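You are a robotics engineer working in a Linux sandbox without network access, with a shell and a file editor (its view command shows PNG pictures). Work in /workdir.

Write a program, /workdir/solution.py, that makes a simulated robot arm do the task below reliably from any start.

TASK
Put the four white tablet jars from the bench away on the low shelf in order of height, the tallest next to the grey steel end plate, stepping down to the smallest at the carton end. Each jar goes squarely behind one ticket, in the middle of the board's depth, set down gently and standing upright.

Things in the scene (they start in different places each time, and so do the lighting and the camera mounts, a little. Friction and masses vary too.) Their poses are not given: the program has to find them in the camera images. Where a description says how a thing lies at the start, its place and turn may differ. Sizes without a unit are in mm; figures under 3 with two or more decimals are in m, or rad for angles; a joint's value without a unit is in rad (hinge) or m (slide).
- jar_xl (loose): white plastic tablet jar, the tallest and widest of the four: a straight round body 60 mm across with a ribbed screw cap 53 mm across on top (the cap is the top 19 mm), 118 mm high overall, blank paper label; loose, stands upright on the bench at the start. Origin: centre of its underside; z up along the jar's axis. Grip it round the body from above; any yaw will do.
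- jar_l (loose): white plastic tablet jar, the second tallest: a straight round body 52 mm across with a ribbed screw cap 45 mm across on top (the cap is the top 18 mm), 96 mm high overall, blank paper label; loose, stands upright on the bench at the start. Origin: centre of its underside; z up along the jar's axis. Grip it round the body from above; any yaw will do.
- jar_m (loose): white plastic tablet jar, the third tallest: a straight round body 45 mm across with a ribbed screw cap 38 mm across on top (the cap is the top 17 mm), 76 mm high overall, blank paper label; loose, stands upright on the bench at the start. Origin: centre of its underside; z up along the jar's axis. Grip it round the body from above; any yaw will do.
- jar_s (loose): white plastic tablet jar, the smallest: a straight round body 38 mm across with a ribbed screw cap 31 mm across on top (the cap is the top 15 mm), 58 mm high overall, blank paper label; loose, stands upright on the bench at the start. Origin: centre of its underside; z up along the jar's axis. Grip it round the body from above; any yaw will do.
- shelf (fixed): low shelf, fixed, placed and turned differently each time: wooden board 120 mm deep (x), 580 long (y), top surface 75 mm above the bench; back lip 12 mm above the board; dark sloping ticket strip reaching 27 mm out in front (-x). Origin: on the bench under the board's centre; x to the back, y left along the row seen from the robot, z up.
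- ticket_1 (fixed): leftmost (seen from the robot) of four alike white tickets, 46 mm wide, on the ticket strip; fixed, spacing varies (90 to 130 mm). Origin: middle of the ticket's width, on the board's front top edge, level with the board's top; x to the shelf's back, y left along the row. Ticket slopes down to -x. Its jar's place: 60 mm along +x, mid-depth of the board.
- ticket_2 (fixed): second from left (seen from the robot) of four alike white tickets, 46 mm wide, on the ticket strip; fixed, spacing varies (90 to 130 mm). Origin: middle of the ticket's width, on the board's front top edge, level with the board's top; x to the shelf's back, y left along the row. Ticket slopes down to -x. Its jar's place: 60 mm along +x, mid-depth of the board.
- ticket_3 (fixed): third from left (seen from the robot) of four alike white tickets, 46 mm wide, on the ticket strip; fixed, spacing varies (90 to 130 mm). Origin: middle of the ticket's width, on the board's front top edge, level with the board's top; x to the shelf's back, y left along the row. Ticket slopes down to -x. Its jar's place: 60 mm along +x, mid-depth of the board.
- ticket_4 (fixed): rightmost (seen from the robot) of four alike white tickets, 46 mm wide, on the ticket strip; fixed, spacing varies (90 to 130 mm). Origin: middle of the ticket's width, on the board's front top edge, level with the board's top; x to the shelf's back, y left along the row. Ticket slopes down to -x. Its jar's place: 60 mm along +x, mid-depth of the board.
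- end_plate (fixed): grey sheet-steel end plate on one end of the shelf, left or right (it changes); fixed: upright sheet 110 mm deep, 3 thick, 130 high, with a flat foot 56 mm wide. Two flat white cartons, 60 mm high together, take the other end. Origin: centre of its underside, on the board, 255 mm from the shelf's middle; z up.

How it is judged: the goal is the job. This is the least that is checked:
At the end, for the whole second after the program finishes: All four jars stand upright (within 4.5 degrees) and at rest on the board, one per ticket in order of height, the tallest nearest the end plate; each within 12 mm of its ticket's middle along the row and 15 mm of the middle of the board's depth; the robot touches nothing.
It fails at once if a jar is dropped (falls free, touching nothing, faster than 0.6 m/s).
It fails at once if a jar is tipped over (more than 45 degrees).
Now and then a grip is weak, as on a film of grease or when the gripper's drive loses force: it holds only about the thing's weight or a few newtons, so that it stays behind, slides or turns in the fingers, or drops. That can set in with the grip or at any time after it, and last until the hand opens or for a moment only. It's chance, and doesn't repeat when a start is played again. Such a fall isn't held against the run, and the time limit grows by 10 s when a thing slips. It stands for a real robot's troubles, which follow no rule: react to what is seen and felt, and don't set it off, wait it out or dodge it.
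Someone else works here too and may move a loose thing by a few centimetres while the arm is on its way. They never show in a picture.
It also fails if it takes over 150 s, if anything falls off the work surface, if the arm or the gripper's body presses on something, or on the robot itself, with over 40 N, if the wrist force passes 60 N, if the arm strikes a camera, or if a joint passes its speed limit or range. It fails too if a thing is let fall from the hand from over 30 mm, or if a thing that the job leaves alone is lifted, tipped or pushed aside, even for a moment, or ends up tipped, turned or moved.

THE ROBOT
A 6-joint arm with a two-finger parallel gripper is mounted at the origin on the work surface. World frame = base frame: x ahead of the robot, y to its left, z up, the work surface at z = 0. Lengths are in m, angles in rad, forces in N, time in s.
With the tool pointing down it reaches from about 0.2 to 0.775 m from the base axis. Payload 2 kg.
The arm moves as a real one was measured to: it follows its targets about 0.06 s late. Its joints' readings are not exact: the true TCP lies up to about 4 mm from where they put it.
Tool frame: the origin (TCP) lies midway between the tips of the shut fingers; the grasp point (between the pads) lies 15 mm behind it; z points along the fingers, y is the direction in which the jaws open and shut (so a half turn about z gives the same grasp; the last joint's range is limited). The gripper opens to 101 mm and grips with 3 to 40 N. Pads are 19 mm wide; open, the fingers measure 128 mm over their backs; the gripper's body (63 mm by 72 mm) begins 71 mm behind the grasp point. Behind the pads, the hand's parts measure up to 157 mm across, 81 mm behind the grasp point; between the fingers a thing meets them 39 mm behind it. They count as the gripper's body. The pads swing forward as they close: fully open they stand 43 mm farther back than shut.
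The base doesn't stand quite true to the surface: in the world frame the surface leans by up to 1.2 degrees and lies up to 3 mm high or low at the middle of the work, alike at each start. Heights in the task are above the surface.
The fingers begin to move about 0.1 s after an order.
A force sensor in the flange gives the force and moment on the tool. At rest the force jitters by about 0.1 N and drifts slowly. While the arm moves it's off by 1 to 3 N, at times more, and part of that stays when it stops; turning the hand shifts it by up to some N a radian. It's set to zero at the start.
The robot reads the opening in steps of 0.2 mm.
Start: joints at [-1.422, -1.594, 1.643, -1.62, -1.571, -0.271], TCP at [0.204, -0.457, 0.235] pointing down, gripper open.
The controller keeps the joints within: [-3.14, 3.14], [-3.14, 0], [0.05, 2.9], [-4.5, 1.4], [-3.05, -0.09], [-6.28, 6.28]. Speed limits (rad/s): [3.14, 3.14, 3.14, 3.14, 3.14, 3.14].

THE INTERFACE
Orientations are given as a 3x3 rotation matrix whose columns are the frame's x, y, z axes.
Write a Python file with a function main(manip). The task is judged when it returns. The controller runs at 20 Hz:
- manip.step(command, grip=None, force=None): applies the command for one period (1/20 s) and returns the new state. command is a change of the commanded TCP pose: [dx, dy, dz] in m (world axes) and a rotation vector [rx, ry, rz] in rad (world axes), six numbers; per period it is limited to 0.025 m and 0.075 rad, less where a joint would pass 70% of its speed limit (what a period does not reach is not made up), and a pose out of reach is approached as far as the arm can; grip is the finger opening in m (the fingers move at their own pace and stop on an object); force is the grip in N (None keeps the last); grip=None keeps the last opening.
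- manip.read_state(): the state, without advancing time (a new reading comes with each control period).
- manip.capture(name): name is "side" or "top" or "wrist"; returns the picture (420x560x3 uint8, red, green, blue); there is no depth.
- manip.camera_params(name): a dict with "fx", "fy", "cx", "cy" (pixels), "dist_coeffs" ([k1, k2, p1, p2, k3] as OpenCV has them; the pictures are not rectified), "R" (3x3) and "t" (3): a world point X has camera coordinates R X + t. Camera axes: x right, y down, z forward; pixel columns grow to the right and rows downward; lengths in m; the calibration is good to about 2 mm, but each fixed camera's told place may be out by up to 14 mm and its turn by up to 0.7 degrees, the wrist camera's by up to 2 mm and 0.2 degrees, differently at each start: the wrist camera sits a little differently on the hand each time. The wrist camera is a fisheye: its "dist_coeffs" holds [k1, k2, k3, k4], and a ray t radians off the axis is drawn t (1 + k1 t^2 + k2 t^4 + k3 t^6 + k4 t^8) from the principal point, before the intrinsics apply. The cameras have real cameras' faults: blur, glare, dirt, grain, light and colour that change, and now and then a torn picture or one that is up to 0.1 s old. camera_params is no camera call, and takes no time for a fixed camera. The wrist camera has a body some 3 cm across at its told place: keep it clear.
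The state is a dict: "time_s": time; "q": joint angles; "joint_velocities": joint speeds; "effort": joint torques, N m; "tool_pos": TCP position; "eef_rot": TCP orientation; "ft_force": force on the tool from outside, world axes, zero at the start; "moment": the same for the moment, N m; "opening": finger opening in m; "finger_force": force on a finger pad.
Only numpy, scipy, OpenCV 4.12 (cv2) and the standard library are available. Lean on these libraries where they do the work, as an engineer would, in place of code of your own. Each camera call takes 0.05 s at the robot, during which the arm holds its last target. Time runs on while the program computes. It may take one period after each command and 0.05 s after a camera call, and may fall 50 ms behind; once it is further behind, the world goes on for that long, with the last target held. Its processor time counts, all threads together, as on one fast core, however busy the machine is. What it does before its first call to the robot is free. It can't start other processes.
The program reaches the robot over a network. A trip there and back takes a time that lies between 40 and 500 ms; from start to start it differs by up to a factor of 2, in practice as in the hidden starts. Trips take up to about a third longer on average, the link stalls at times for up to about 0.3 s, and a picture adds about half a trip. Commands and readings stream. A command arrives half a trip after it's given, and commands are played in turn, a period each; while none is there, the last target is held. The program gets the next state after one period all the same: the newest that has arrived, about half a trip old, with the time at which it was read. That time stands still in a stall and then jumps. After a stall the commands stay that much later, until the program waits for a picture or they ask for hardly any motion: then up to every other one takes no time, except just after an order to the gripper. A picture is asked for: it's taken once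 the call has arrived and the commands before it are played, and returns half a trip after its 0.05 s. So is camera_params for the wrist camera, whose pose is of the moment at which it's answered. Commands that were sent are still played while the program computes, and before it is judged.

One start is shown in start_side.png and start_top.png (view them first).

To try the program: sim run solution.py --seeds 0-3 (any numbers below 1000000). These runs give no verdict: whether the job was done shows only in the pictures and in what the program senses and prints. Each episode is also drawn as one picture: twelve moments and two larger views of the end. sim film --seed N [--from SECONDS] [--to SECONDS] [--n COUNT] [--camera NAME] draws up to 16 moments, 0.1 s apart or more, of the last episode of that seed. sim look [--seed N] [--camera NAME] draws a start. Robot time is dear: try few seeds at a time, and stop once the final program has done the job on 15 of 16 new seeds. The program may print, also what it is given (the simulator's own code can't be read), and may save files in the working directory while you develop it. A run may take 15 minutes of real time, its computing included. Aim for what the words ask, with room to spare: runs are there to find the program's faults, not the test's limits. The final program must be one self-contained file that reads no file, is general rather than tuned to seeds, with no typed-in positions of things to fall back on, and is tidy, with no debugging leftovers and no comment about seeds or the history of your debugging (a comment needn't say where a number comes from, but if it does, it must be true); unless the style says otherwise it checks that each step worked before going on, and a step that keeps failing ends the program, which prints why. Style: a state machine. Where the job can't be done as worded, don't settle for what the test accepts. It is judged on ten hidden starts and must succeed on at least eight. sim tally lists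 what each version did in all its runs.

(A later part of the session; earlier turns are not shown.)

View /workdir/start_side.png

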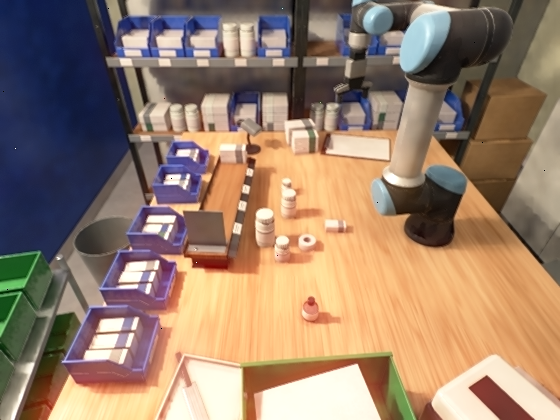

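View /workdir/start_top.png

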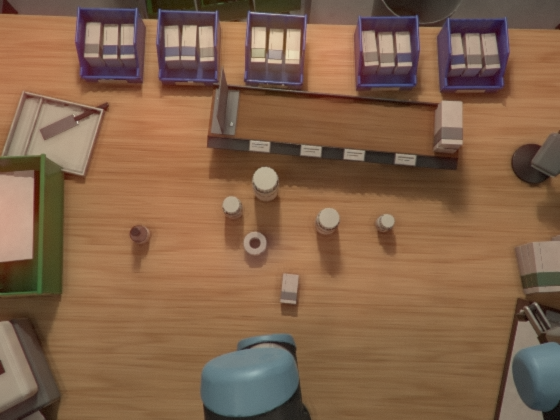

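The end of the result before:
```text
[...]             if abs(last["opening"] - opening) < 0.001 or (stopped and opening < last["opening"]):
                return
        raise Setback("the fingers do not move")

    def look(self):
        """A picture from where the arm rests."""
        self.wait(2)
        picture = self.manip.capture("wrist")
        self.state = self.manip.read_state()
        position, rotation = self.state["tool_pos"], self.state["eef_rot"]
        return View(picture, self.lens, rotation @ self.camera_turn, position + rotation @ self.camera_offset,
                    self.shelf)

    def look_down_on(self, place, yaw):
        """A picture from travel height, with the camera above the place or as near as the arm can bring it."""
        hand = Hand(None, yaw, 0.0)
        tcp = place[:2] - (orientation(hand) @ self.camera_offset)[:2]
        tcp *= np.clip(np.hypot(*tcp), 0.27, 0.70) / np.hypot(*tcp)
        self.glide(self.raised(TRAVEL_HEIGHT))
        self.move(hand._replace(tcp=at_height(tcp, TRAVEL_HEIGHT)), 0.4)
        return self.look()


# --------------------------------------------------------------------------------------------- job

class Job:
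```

```bash
cd /workdir; sim run solution.py --seeds 100-107 2>&1 | tee f1.log | grep -v -E 'printed:' | sed 's/(forces.*limit)//'
```

```text
seed 100: ran (85.39 s, 1.89 s of it while the program computed)
  peaks : {'wrist_N': 16.41, 'joint_speed': 0.51}
      12.6 s  the end plate is on the left
      28.0 s  jar_xl: set down 0.7 mm from its place
      44.7 s  jar_l: set down 0.0 mm from its place
      61.1 s  jar_m: set down 0.5 mm from its place
      79.2 s  jar_s: set down 1.0 mm from its place
    All four jars stand in their places.
seed 101: ran (88.97 s, 1.3 s of it while the program computed)
  peaks : {'wrist_N': 10.3, 'joint_speed': 0.37}
      12.6 s  the end plate is on the right
      28.8 s  jar_xl: set down 1.0 mm from its place
      44.0 s  jar_l: set down 0.5 mm from its place
      63.0 s  jar_m: set down 0.5 mm from its place
      82.6 s  jar_s: set down 1.0 mm from its place
    All four jars stand in their places.
seed 102: ran (86.23 s, 1.77 s of it while the program computed)
  peaks : {'wrist_N': 14.8, 'joint_speed': 0.41}; upsets: ['jar_xl was moved 26 mm at 15.6 s']
      12.4 s  the end plate is on the left
      16.6 s  jar_xl: aim: the jar has been moved
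      31.7 s  jar_xl: set down 0.7 mm from its place
      46.1 s  jar_l: set down 0.0 mm from its place
      62.1 s  jar_m: set down 0.7 mm from its place
      80.2 s  jar_s: set down 1.0 mm from its place
    All four jars stand in their places.
seed 103: ran (87.32 s, 1.83 s of it while the program computed)
  peaks : {'wrist_N': 9.04, 'joint_speed': 0.45}; upsets: ['jar_xl was moved 18 mm at 14.6 s']
      12.2 s  the end plate is on the left
      16.0 s  jar_xl: aim: the jar has been moved
      34.5 s  jar_xl: set down 2.1 mm from its place
      49.4 s  jar_l: set down 1.4 mm from its place
      64.8 s  jar_m: set down 1.8 mm from its place
      81.3 s  jar_s: set down 1.8 mm from its place
    All four jars stand in their places.
seed 104: ran (80.42 s, 1.72 s of it while the program computed)
  peaks : {'wrist_N': 11.93, 'joint_speed': 0.53}
      12.1 s  the end plate is on the right
      28.9 s  jar_xl: set down 2.2 mm from its place
      43.1 s  jar_l: set down 0.0 mm from its place
      58.7 s  jar_m: set down 1.1 mm from its place
      74.3 s  jar_s: set down 0.5 mm from its place
    All four jars stand in their places.
seed 105: ran (93.72 s, 1.61 s of it while the program computed)
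  peaks : {'wrist_N': 12.86, 'joint_speed': 0.44}; upsets: ['jar_xl was moved 29 mm at 15.8 s']
      12.5 s  the end plate is on the left
      16.6 s  jar_xl: aim: the jar has been moved
      33.8 s  jar_xl: set down 2.2 mm from its place
      51.2 s  jar_l: set down 2.5 mm from its place
      67.7 s  jar_m: set down 1.6 mm from its place
      87.4 s  jar_s: set down 3.0 mm from its place
    All four jars stand in their places.
seed 106: ran (82.74 s, 1.76 s of it while the program computed)
  peaks : {'wrist_N': 12.24, 'joint_speed': 0.55}
      12.7 s  the end plate is on the left
      29.0 s  jar_xl: set down 1.6 mm from its place
      43.9 s  jar_l: set down 1.6 mm from its place
      59.6 s  jar_m: set down 1.5 mm from its place
      76.5 s  jar_s: set down 0.7 mm from its place
    All four jars stand in their places.
seed 107: ran (79.62 s, 1.64 s of it while the program computed)
  peaks : {'wrist_N': 11.78, 'joint_speed': 0.53}
      12.9 s  the end plate is on the left
      28.1 s  jar_xl: set down 2.5 mm from its place
      42.0 s  jar_l: set down 1.6 mm from its place
      56.3 s  jar_m: set down 1.8 mm from its place
      73.4 s  jar_s: set down 4.3 mm from its place
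    All four jars stand in their places.
seed 100 drawn, picture: /workdir/pics/film_48_100.png
seed 101 drawn, picture: /workdir/pics/film_48_101.png
seed 102 drawn, picture: /workdir/pics/film_48_102.png
seed 103 drawn, picture: /workdir/pics/film_48_103.png
seed 104 drawn, picture: /workdir/pics/film_48_104.png
seed 105 drawn, picture: /workdir/pics/film_48_105.png
seed 106 drawn, picture: /workdir/pics/film_48_106.png
seed 107 drawn, picture: /workdir/pics/film_48_107.png
8 run
```

```bash
cd /workdir; cat > cmp.py <<'E'
import sys,glob,cv2,numpy as np,subprocess,os
T=[]
for s in sys.argv[1:]:
    subprocess.run(['sim','look','--seed',s,'--camera','top'],capture_output=True)
    a=cv2.imread(f'pics/look_{s}.png'); f=cv2.imread(max(glob.glob(f'pics/film_*_{s}.png'),key=os.path.getmtime))[675:,600:]
    f=cv2.resize(f,(560,420)); r=[]
    for x in (a,f):
        x=x[60:350,60:520]; x=np.clip(x*(130/np.median(x[...,1])),0,255).astype(np.uint8); cv2.putText(x,s,(5,280),0,.7,(255,0,0),2); r.append(x)
    T.append(np.hstack(r))
cv2.imwrite('m.png',np.vstack([np.hstack(T[i:i+2]) for i in range(0,len(T),2)]))
E
python3 cmp.py $(seq 100 107)
```

View /workdir/m.png

```text
[ WARN:0@1.110] global loadsave.cpp:275 findDecoder imread_('pics/look_100.png'): can't open/read file: check file path/integrity
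Traceback (most recent call last):
  File "/workdir/cmp.py", line 8, in <module>
    x=x[60:350,60:520]; x=np.clip(x*(130/np.median(x[...,1])),0,255).astype(np.uint8); cv2.putText(x,s,(5,280),0,.7,(255,0,0),2); r.append(x)
      ~^^^^^^^^^^^^^^^
TypeError: 'NoneType' object is not subscriptable
```

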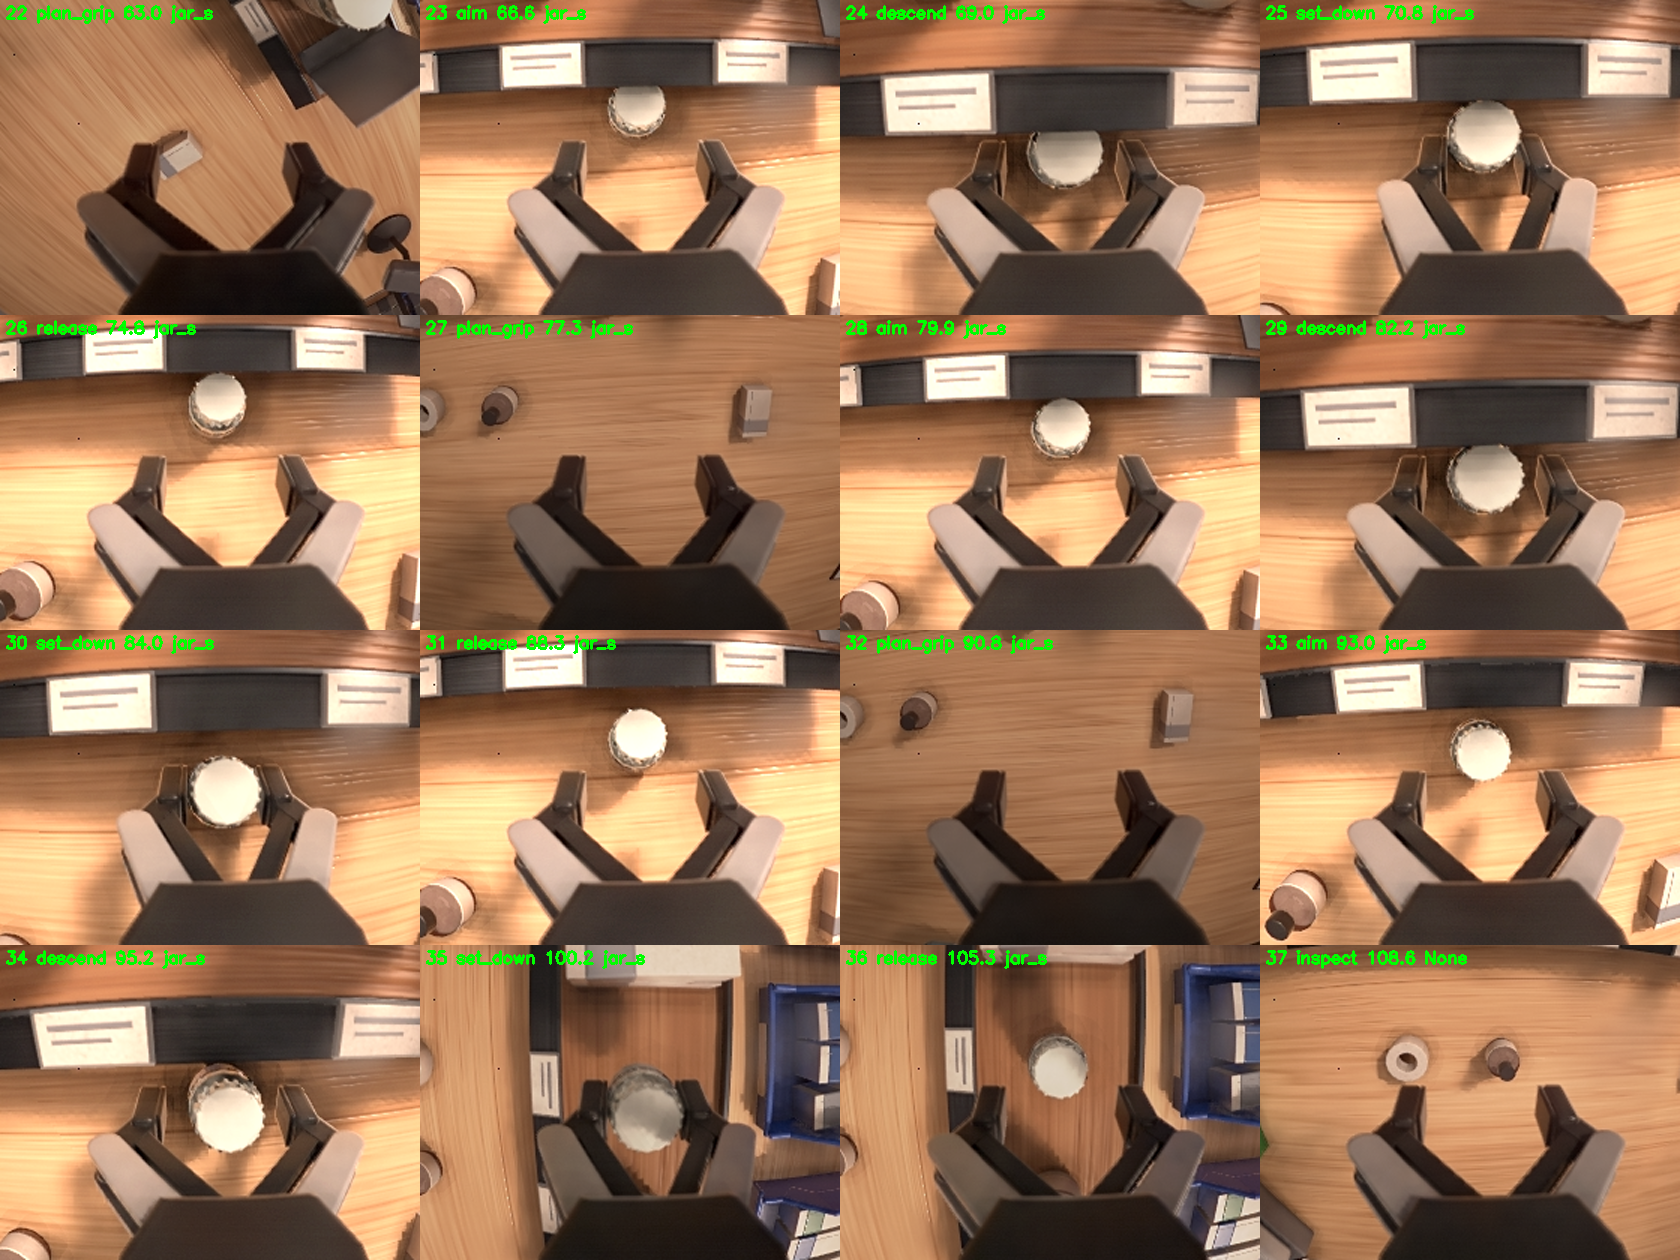

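```bash
cd /workdir; sed -i "s/^    subprocess.run(\(.*\))$/    p=subprocess.run(\1,text=True).stdout.split()[-1]/; s/cv2.imread(f'pics\/look_{s}.png')/cv2.imread(p)/" cmp.py; python3 cmp.py $(seq 100 107); cp m.png m0.png;  sim run solution.py --seeds 108-115 2>&1 | tee f2.log | grep -v -E 'printed:|drawn' | sed 's/(forces.*limit)//'; python3 cmp.py $(seq 108 115)
```

View /workdir/m0.png

View /workdir/m.png

```text
seed 108: ran (94.64 s, 1.62 s of it while the program computed)
  peaks : {'wrist_N': 10.09, 'joint_speed': 0.44}; upsets: ['jar_xl was moved 27 mm at 4.0 s']
      12.8 s  the end plate is on the left
      28.0 s  jar_xl: set down 1.5 mm from its place
      44.5 s  jar_l: set down 0.7 mm from its place
      59.2 s  jar_m: set down 0.7 mm from its place
      67.7 s  jar_s: lift: the grip is failing
      69.7 s  jar_s: lowered past the floor's height without feeling it; the jar must be sliding in the fingers
      71.7 s  jar_s: release: the jar is down, but not yet in its place
      88.5 s  jar_s: set down 2.1 mm from its place
    All four jars stand in their places.
seed 109: ran (89.13 s, 1.82 s of it while the program computed)
  peaks : {'wrist_N': 14.43, 'joint_speed': 0.52}
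      13.6 s  the end plate is on the right
      30.3 s  jar_xl: set down 2.5 mm from its place
      47.5 s  jar_l: set down 2.5 mm from its place
      64.2 s  jar_m: set down 2.5 mm from its place
      82.9 s  jar_s: set down 2.5 mm from its place
    All four jars stand in their places.
seed 110: ran (89.71 s, 2.01 s of it while the program computed)
  peaks : {'wrist_N': 19.74, 'joint_speed': 0.43}
      13.4 s  the end plate is on the right
      30.5 s  jar_xl: set down 0.0 mm from its place
      47.7 s  jar_l: set down 0.5 mm from its place
      65.7 s  jar_m: set down 1.1 mm from its place
      83.5 s  jar_s: set down 0.5 mm from its place
    All four jars stand in their places.
seed 111: ran (84.64 s, 1.34 s of it while the program computed)
  peaks : {'wrist_N': 14.8, 'joint_speed': 0.5}
      11.9 s  the end plate is on the right
      27.6 s  jar_xl: set down 2.0 mm from its place
      44.1 s  jar_l: set down 1.8 mm from its place
      60.8 s  jar_m: set down 2.1 mm from its place
      78.4 s  jar_s: set down 2.9 mm from its place
    All four jars stand in their places.
seed 112: ran (84.22 s, 1.32 s of it while the program computed)
  peaks : {'wrist_N': 14.44, 'joint_speed': 0.49}
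      12.1 s  the end plate is on the left
      28.1 s  jar_xl: set down 0.5 mm from its place
      44.4 s  jar_l: set down 1.1 mm from its place
      61.9 s  jar_m: set down 1.0 mm from its place
      77.9 s  jar_s: set down 1.0 mm from its place
    All four jars stand in their places.
seed 113: ran (81.03 s, 1.65 s of it while the program computed)
  peaks : {'wrist_N': 10.33, 'joint_speed': 0.57}
      12.4 s  the end plate is on the left
      28.6 s  jar_xl: set down 2.1 mm from its place
      43.1 s  jar_l: set down 0.7 mm from its place
      59.6 s  jar_m: set down 1.6 mm from its place
      74.9 s  jar_s: set down 1.1 mm from its place
    All four jars stand in their places.
seed 114: ran (86.68 s, 1.94 s of it while the program computed)
  peaks : {'wrist_N': 16.89, 'joint_speed': 0.46}
      12.9 s  the end plate is on the left
      29.5 s  jar_xl: set down 1.4 mm from its place
      45.9 s  jar_l: set down 0.5 mm from its place
      63.6 s  jar_m: set down 0.0 mm from its place
      80.2 s  jar_s: set down 1.0 mm from its place
    All four jars stand in their places.
seed 115: ran (86.04 s, 1.52 s of it while the program computed)
  peaks : {'wrist_N': 11.59, 'joint_speed': 0.47}
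      12.4 s  the end plate is on the right
      30.2 s  jar_xl: set down 1.0 mm from its place
      47.3 s  jar_l: set down 0.7 mm from its place
      63.5 s  jar_m: set down 0.5 mm from its place
      79.8 s  jar_s: set down 1.1 mm from its place
    All four jars stand in their places.
8 run
```

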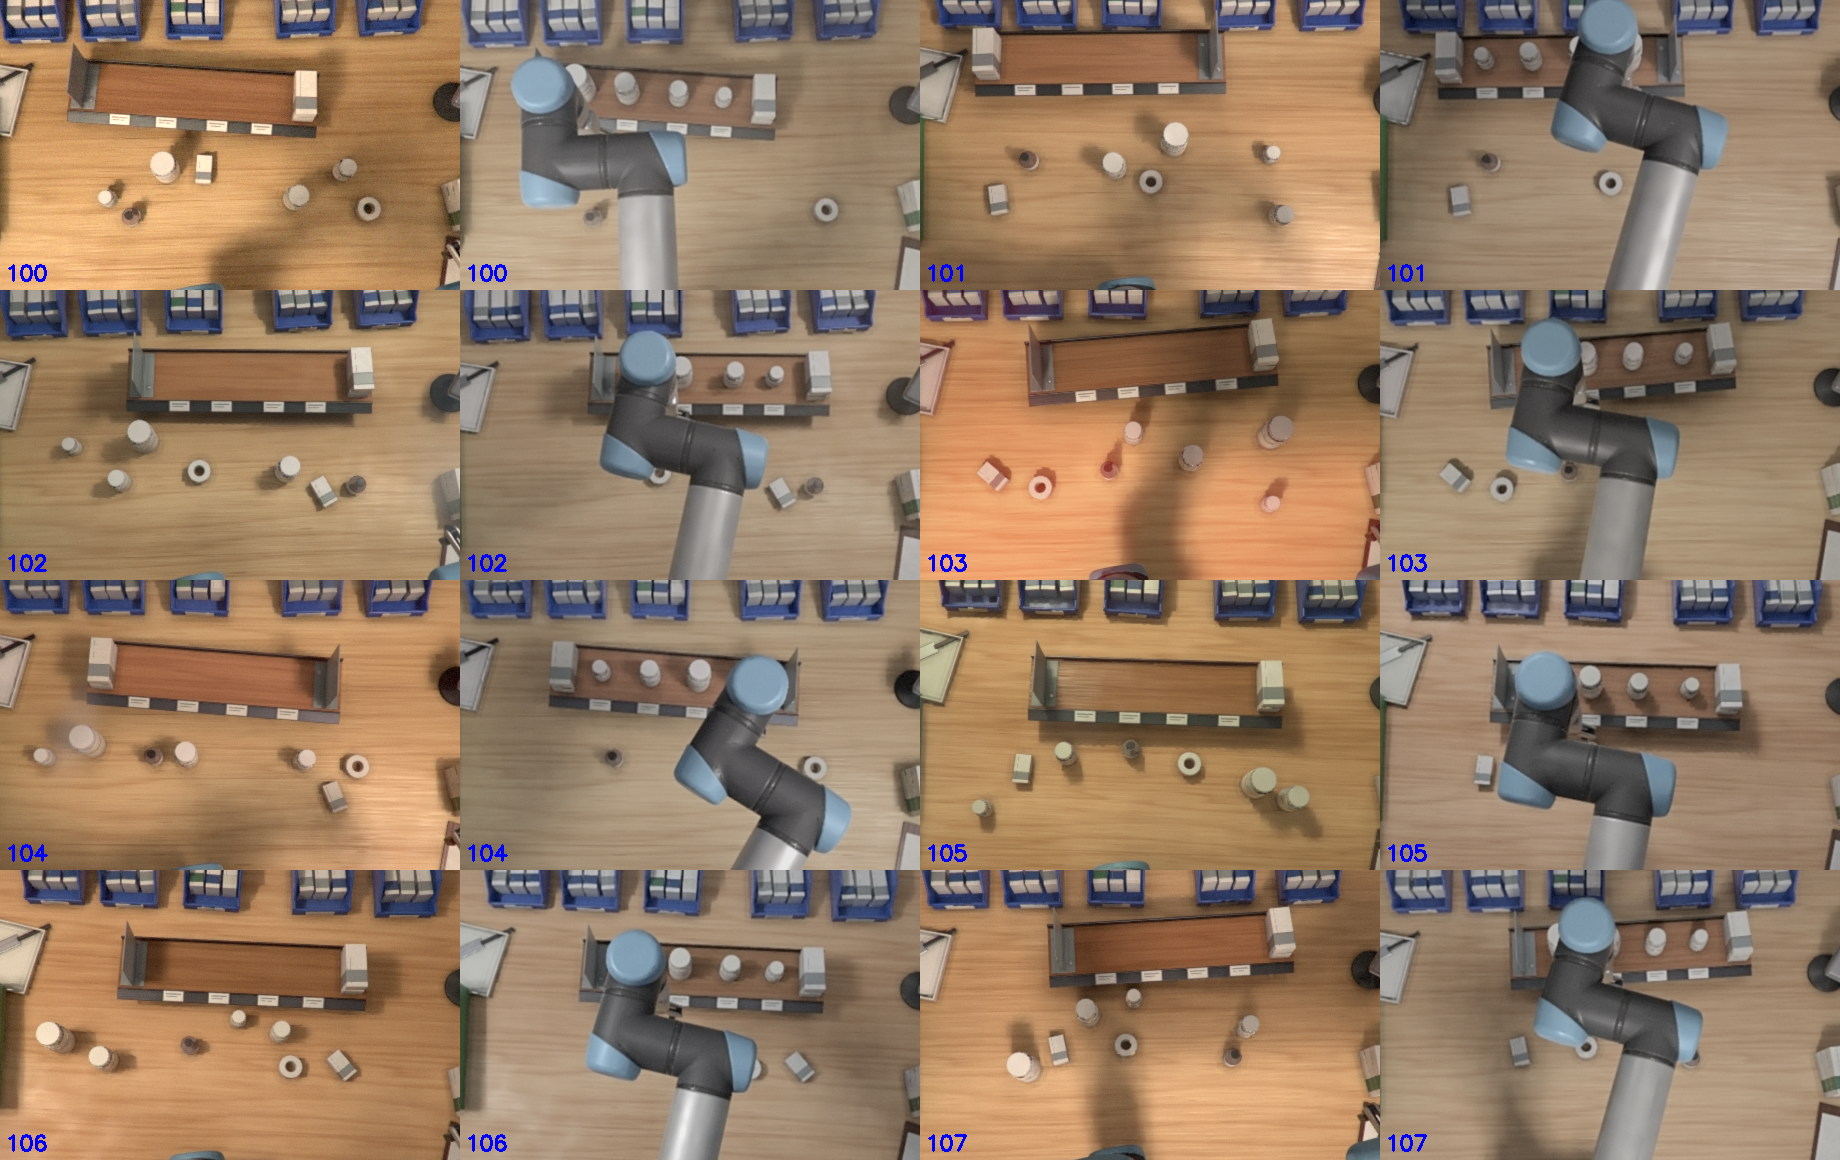

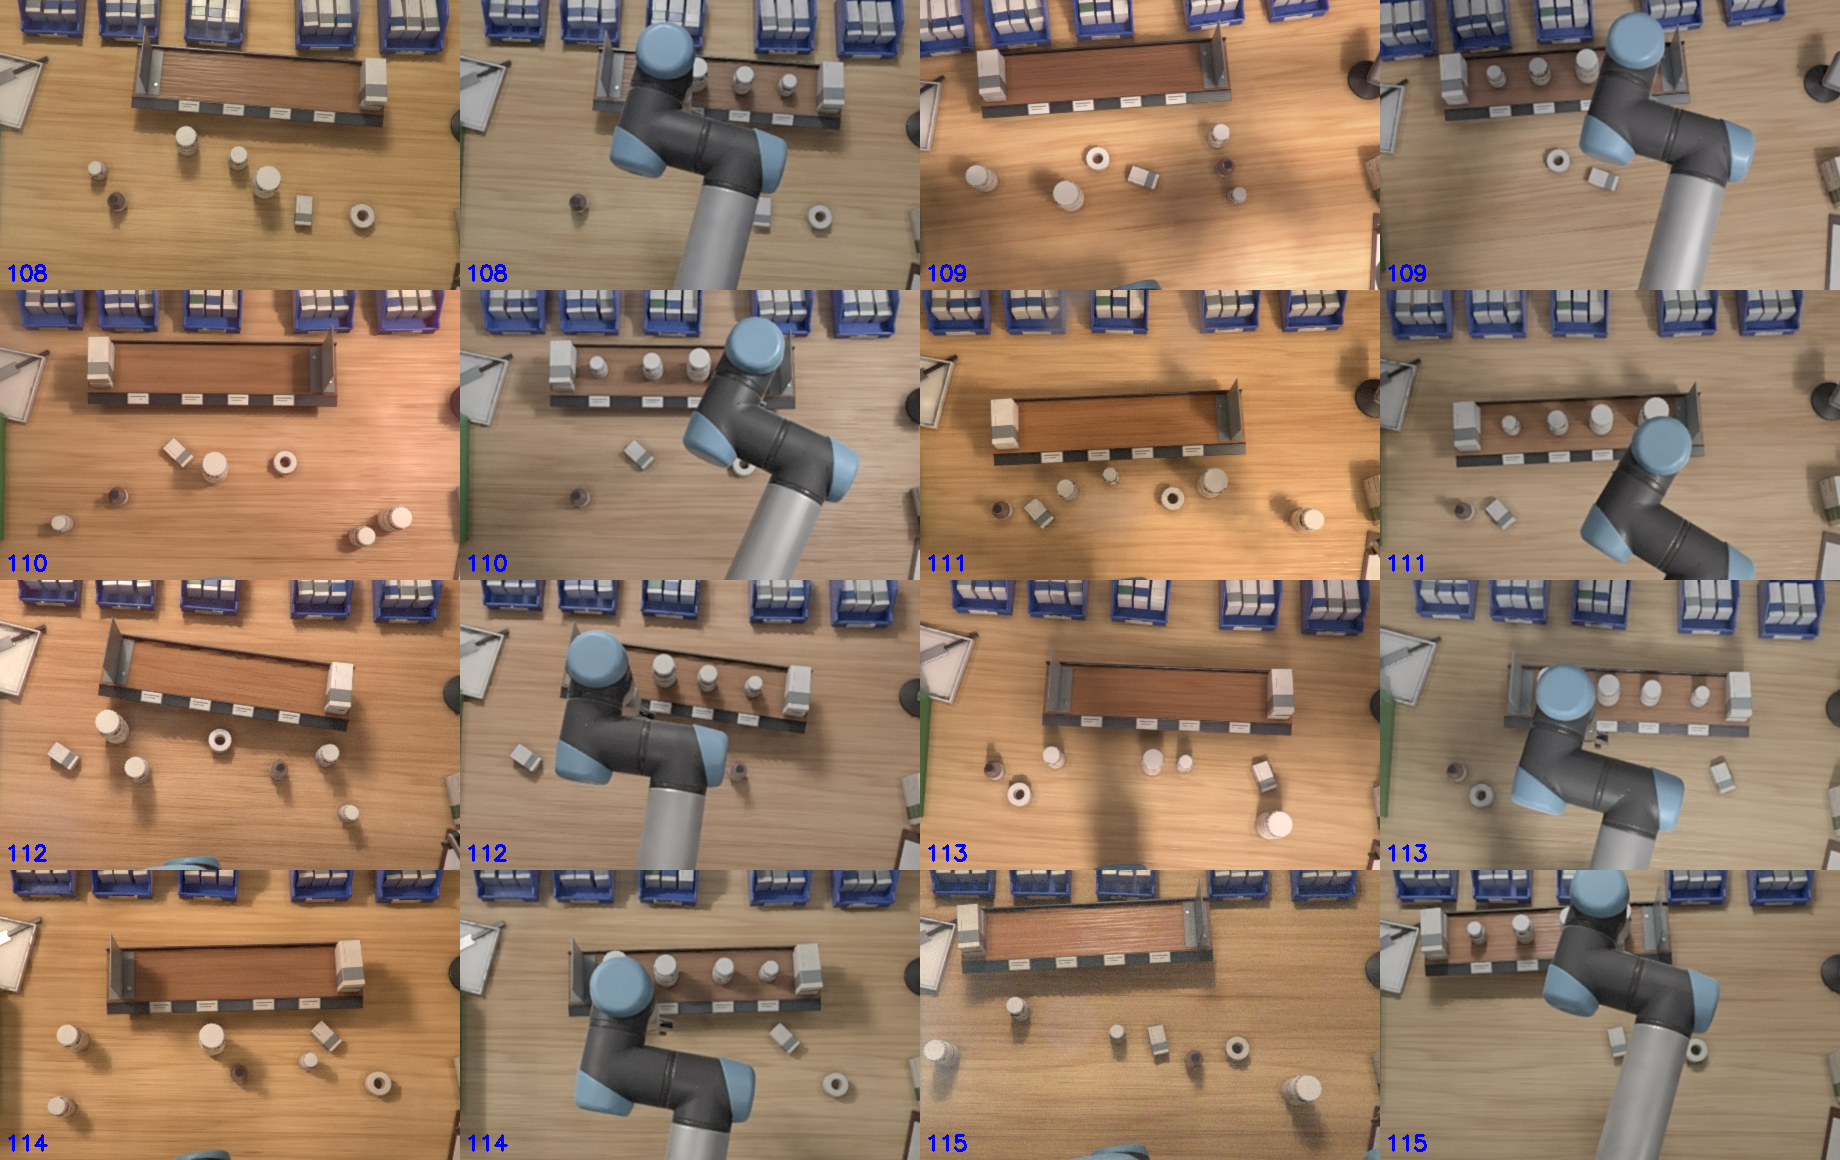

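```bash
cd /workdir; python3 -c "
import cv2,glob,numpy as np
T=[]
for s in range(100,116):
    x=cv2.imread(glob.glob(f'pics/film_*_{s}.png')[0])[675:675+230,60:540]; T.append(np.clip(x*(120/np.median(x[...,1])),0,255).astype(np.uint8))
cv2.imwrite('m.png',np.vstack([np.hstack(T[i:i+4]) for i in range(0,16,4)]))"; sim tally | tail -25; grep -n -i -E 'seed|debug|open\(|pickle' solution.py
```

View /workdir/m.png

```text
versions 1-5: 19 runs
version 6, dev.py: 8 runs, on seeds 4-11; peak wrist force 68 N, highest fall 0 mm, largest shift of a thing to be left alone 0 mm
version 7, dev.py: 1 runs, on seeds 4; peak wrist force 19 N, highest fall 0 mm, largest shift of a thing to be left alone 0 mm
version 8, dev.py: 1 runs, on seeds 4; peak wrist force 21 N, highest fall 1 mm, largest shift of a thing to be left alone 0 mm
version 9, dev.py: 3 runs, on seeds 8,25,42; peak wrist force 18 N, highest fall 0 mm, largest shift of a thing to be left alone 0 mm
version 10, dev.py: 1 runs, on seeds 25; peak wrist force 4 N, highest fall 0 mm, largest shift of a thing to be left alone 0 mm
version 11, dev.py: 1 runs, on seeds 4; peak wrist force 19 N, highest fall 103 mm, largest shift of a thing to be left alone 0 mm
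version 12, dev.py: 1 runs, on seeds 9; peak wrist force 11 N, highest fall 73 mm, largest shift of a thing to be left alone 0 mm
version 13, dev.py: 2 runs, on seeds 25,36; peak wrist force 12 N, highest fall 0 mm, largest shift of a thing to be left alone 0 mm
version 14, dev.py: 1 runs, on seeds 13; peak wrist force 11 N, highest fall 63 mm, largest shift of a thing to be left alone 0 mm
version 15, dev.py: 1 runs, on seeds 19; peak wrist force 18 N, highest fall 79 mm, largest shift of a thing to be left alone 0 mm
version 16, dev.py: 1 runs, on seeds 17; peak wrist force 11 N, highest fall 25 mm, largest shift of a thing to be left alone 0 mm
version 17, solution.py as it stands: 16 runs, on seeds 100-115; peak wrist force 20 N, highest fall 0 mm, largest shift of a thing to be left alone 0 mm
```

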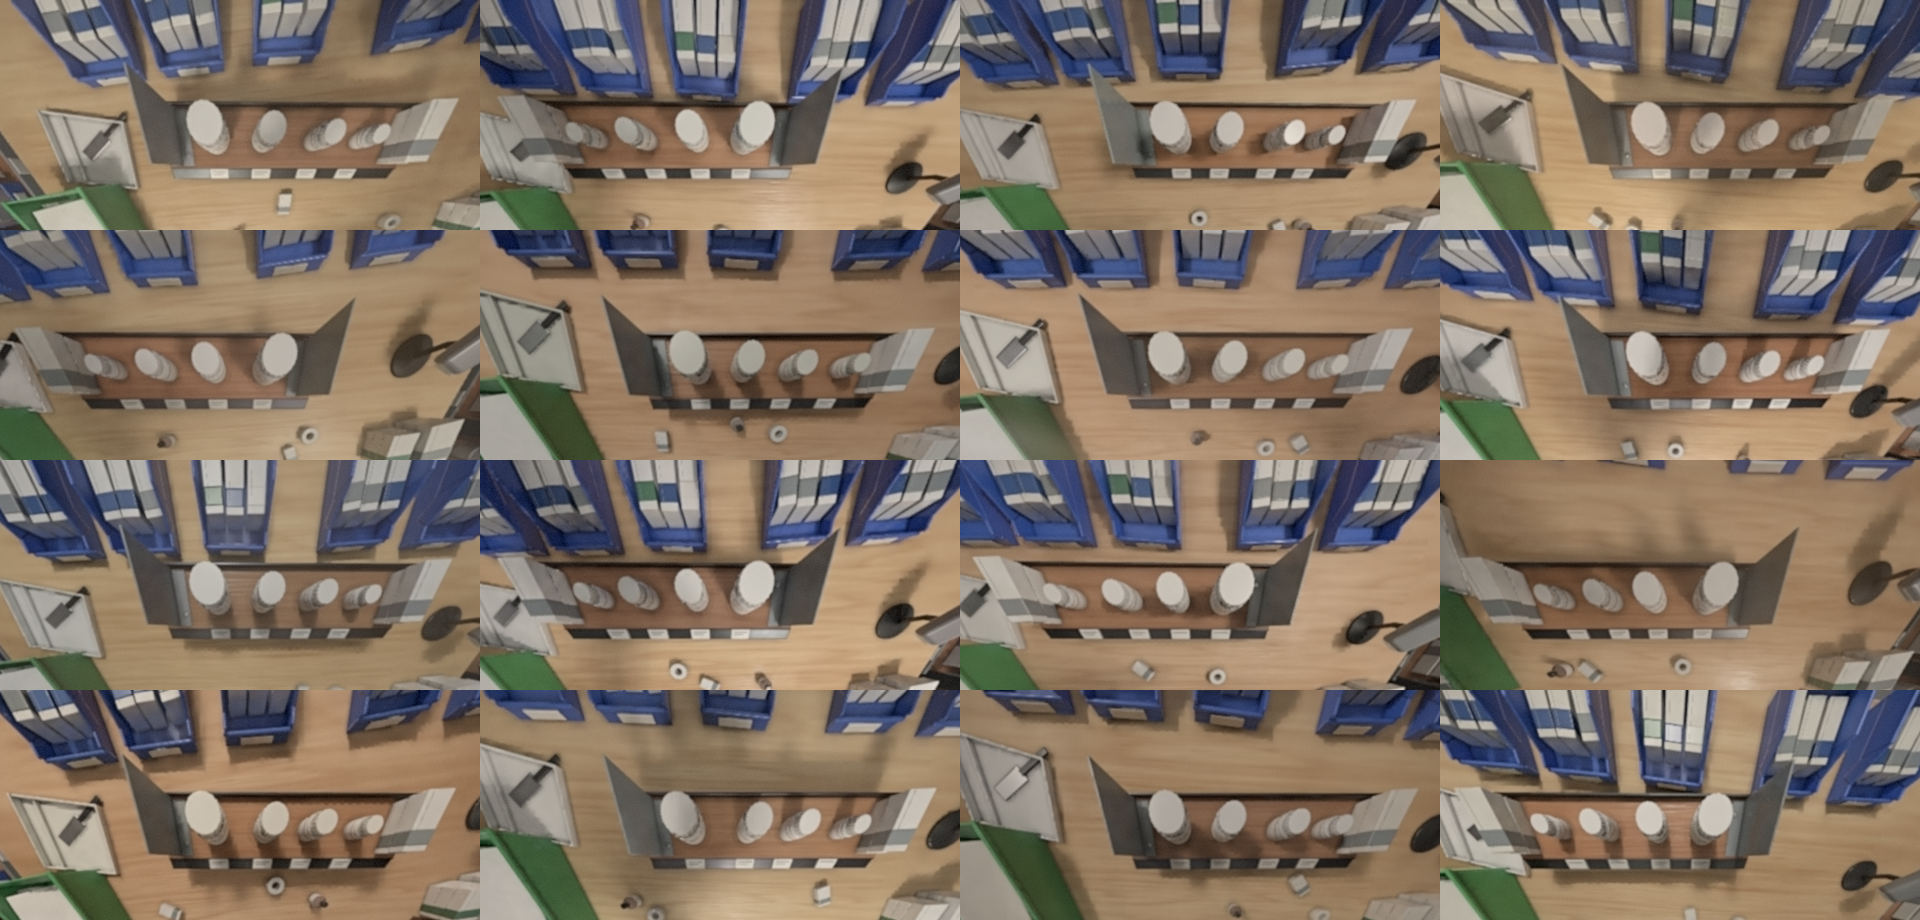

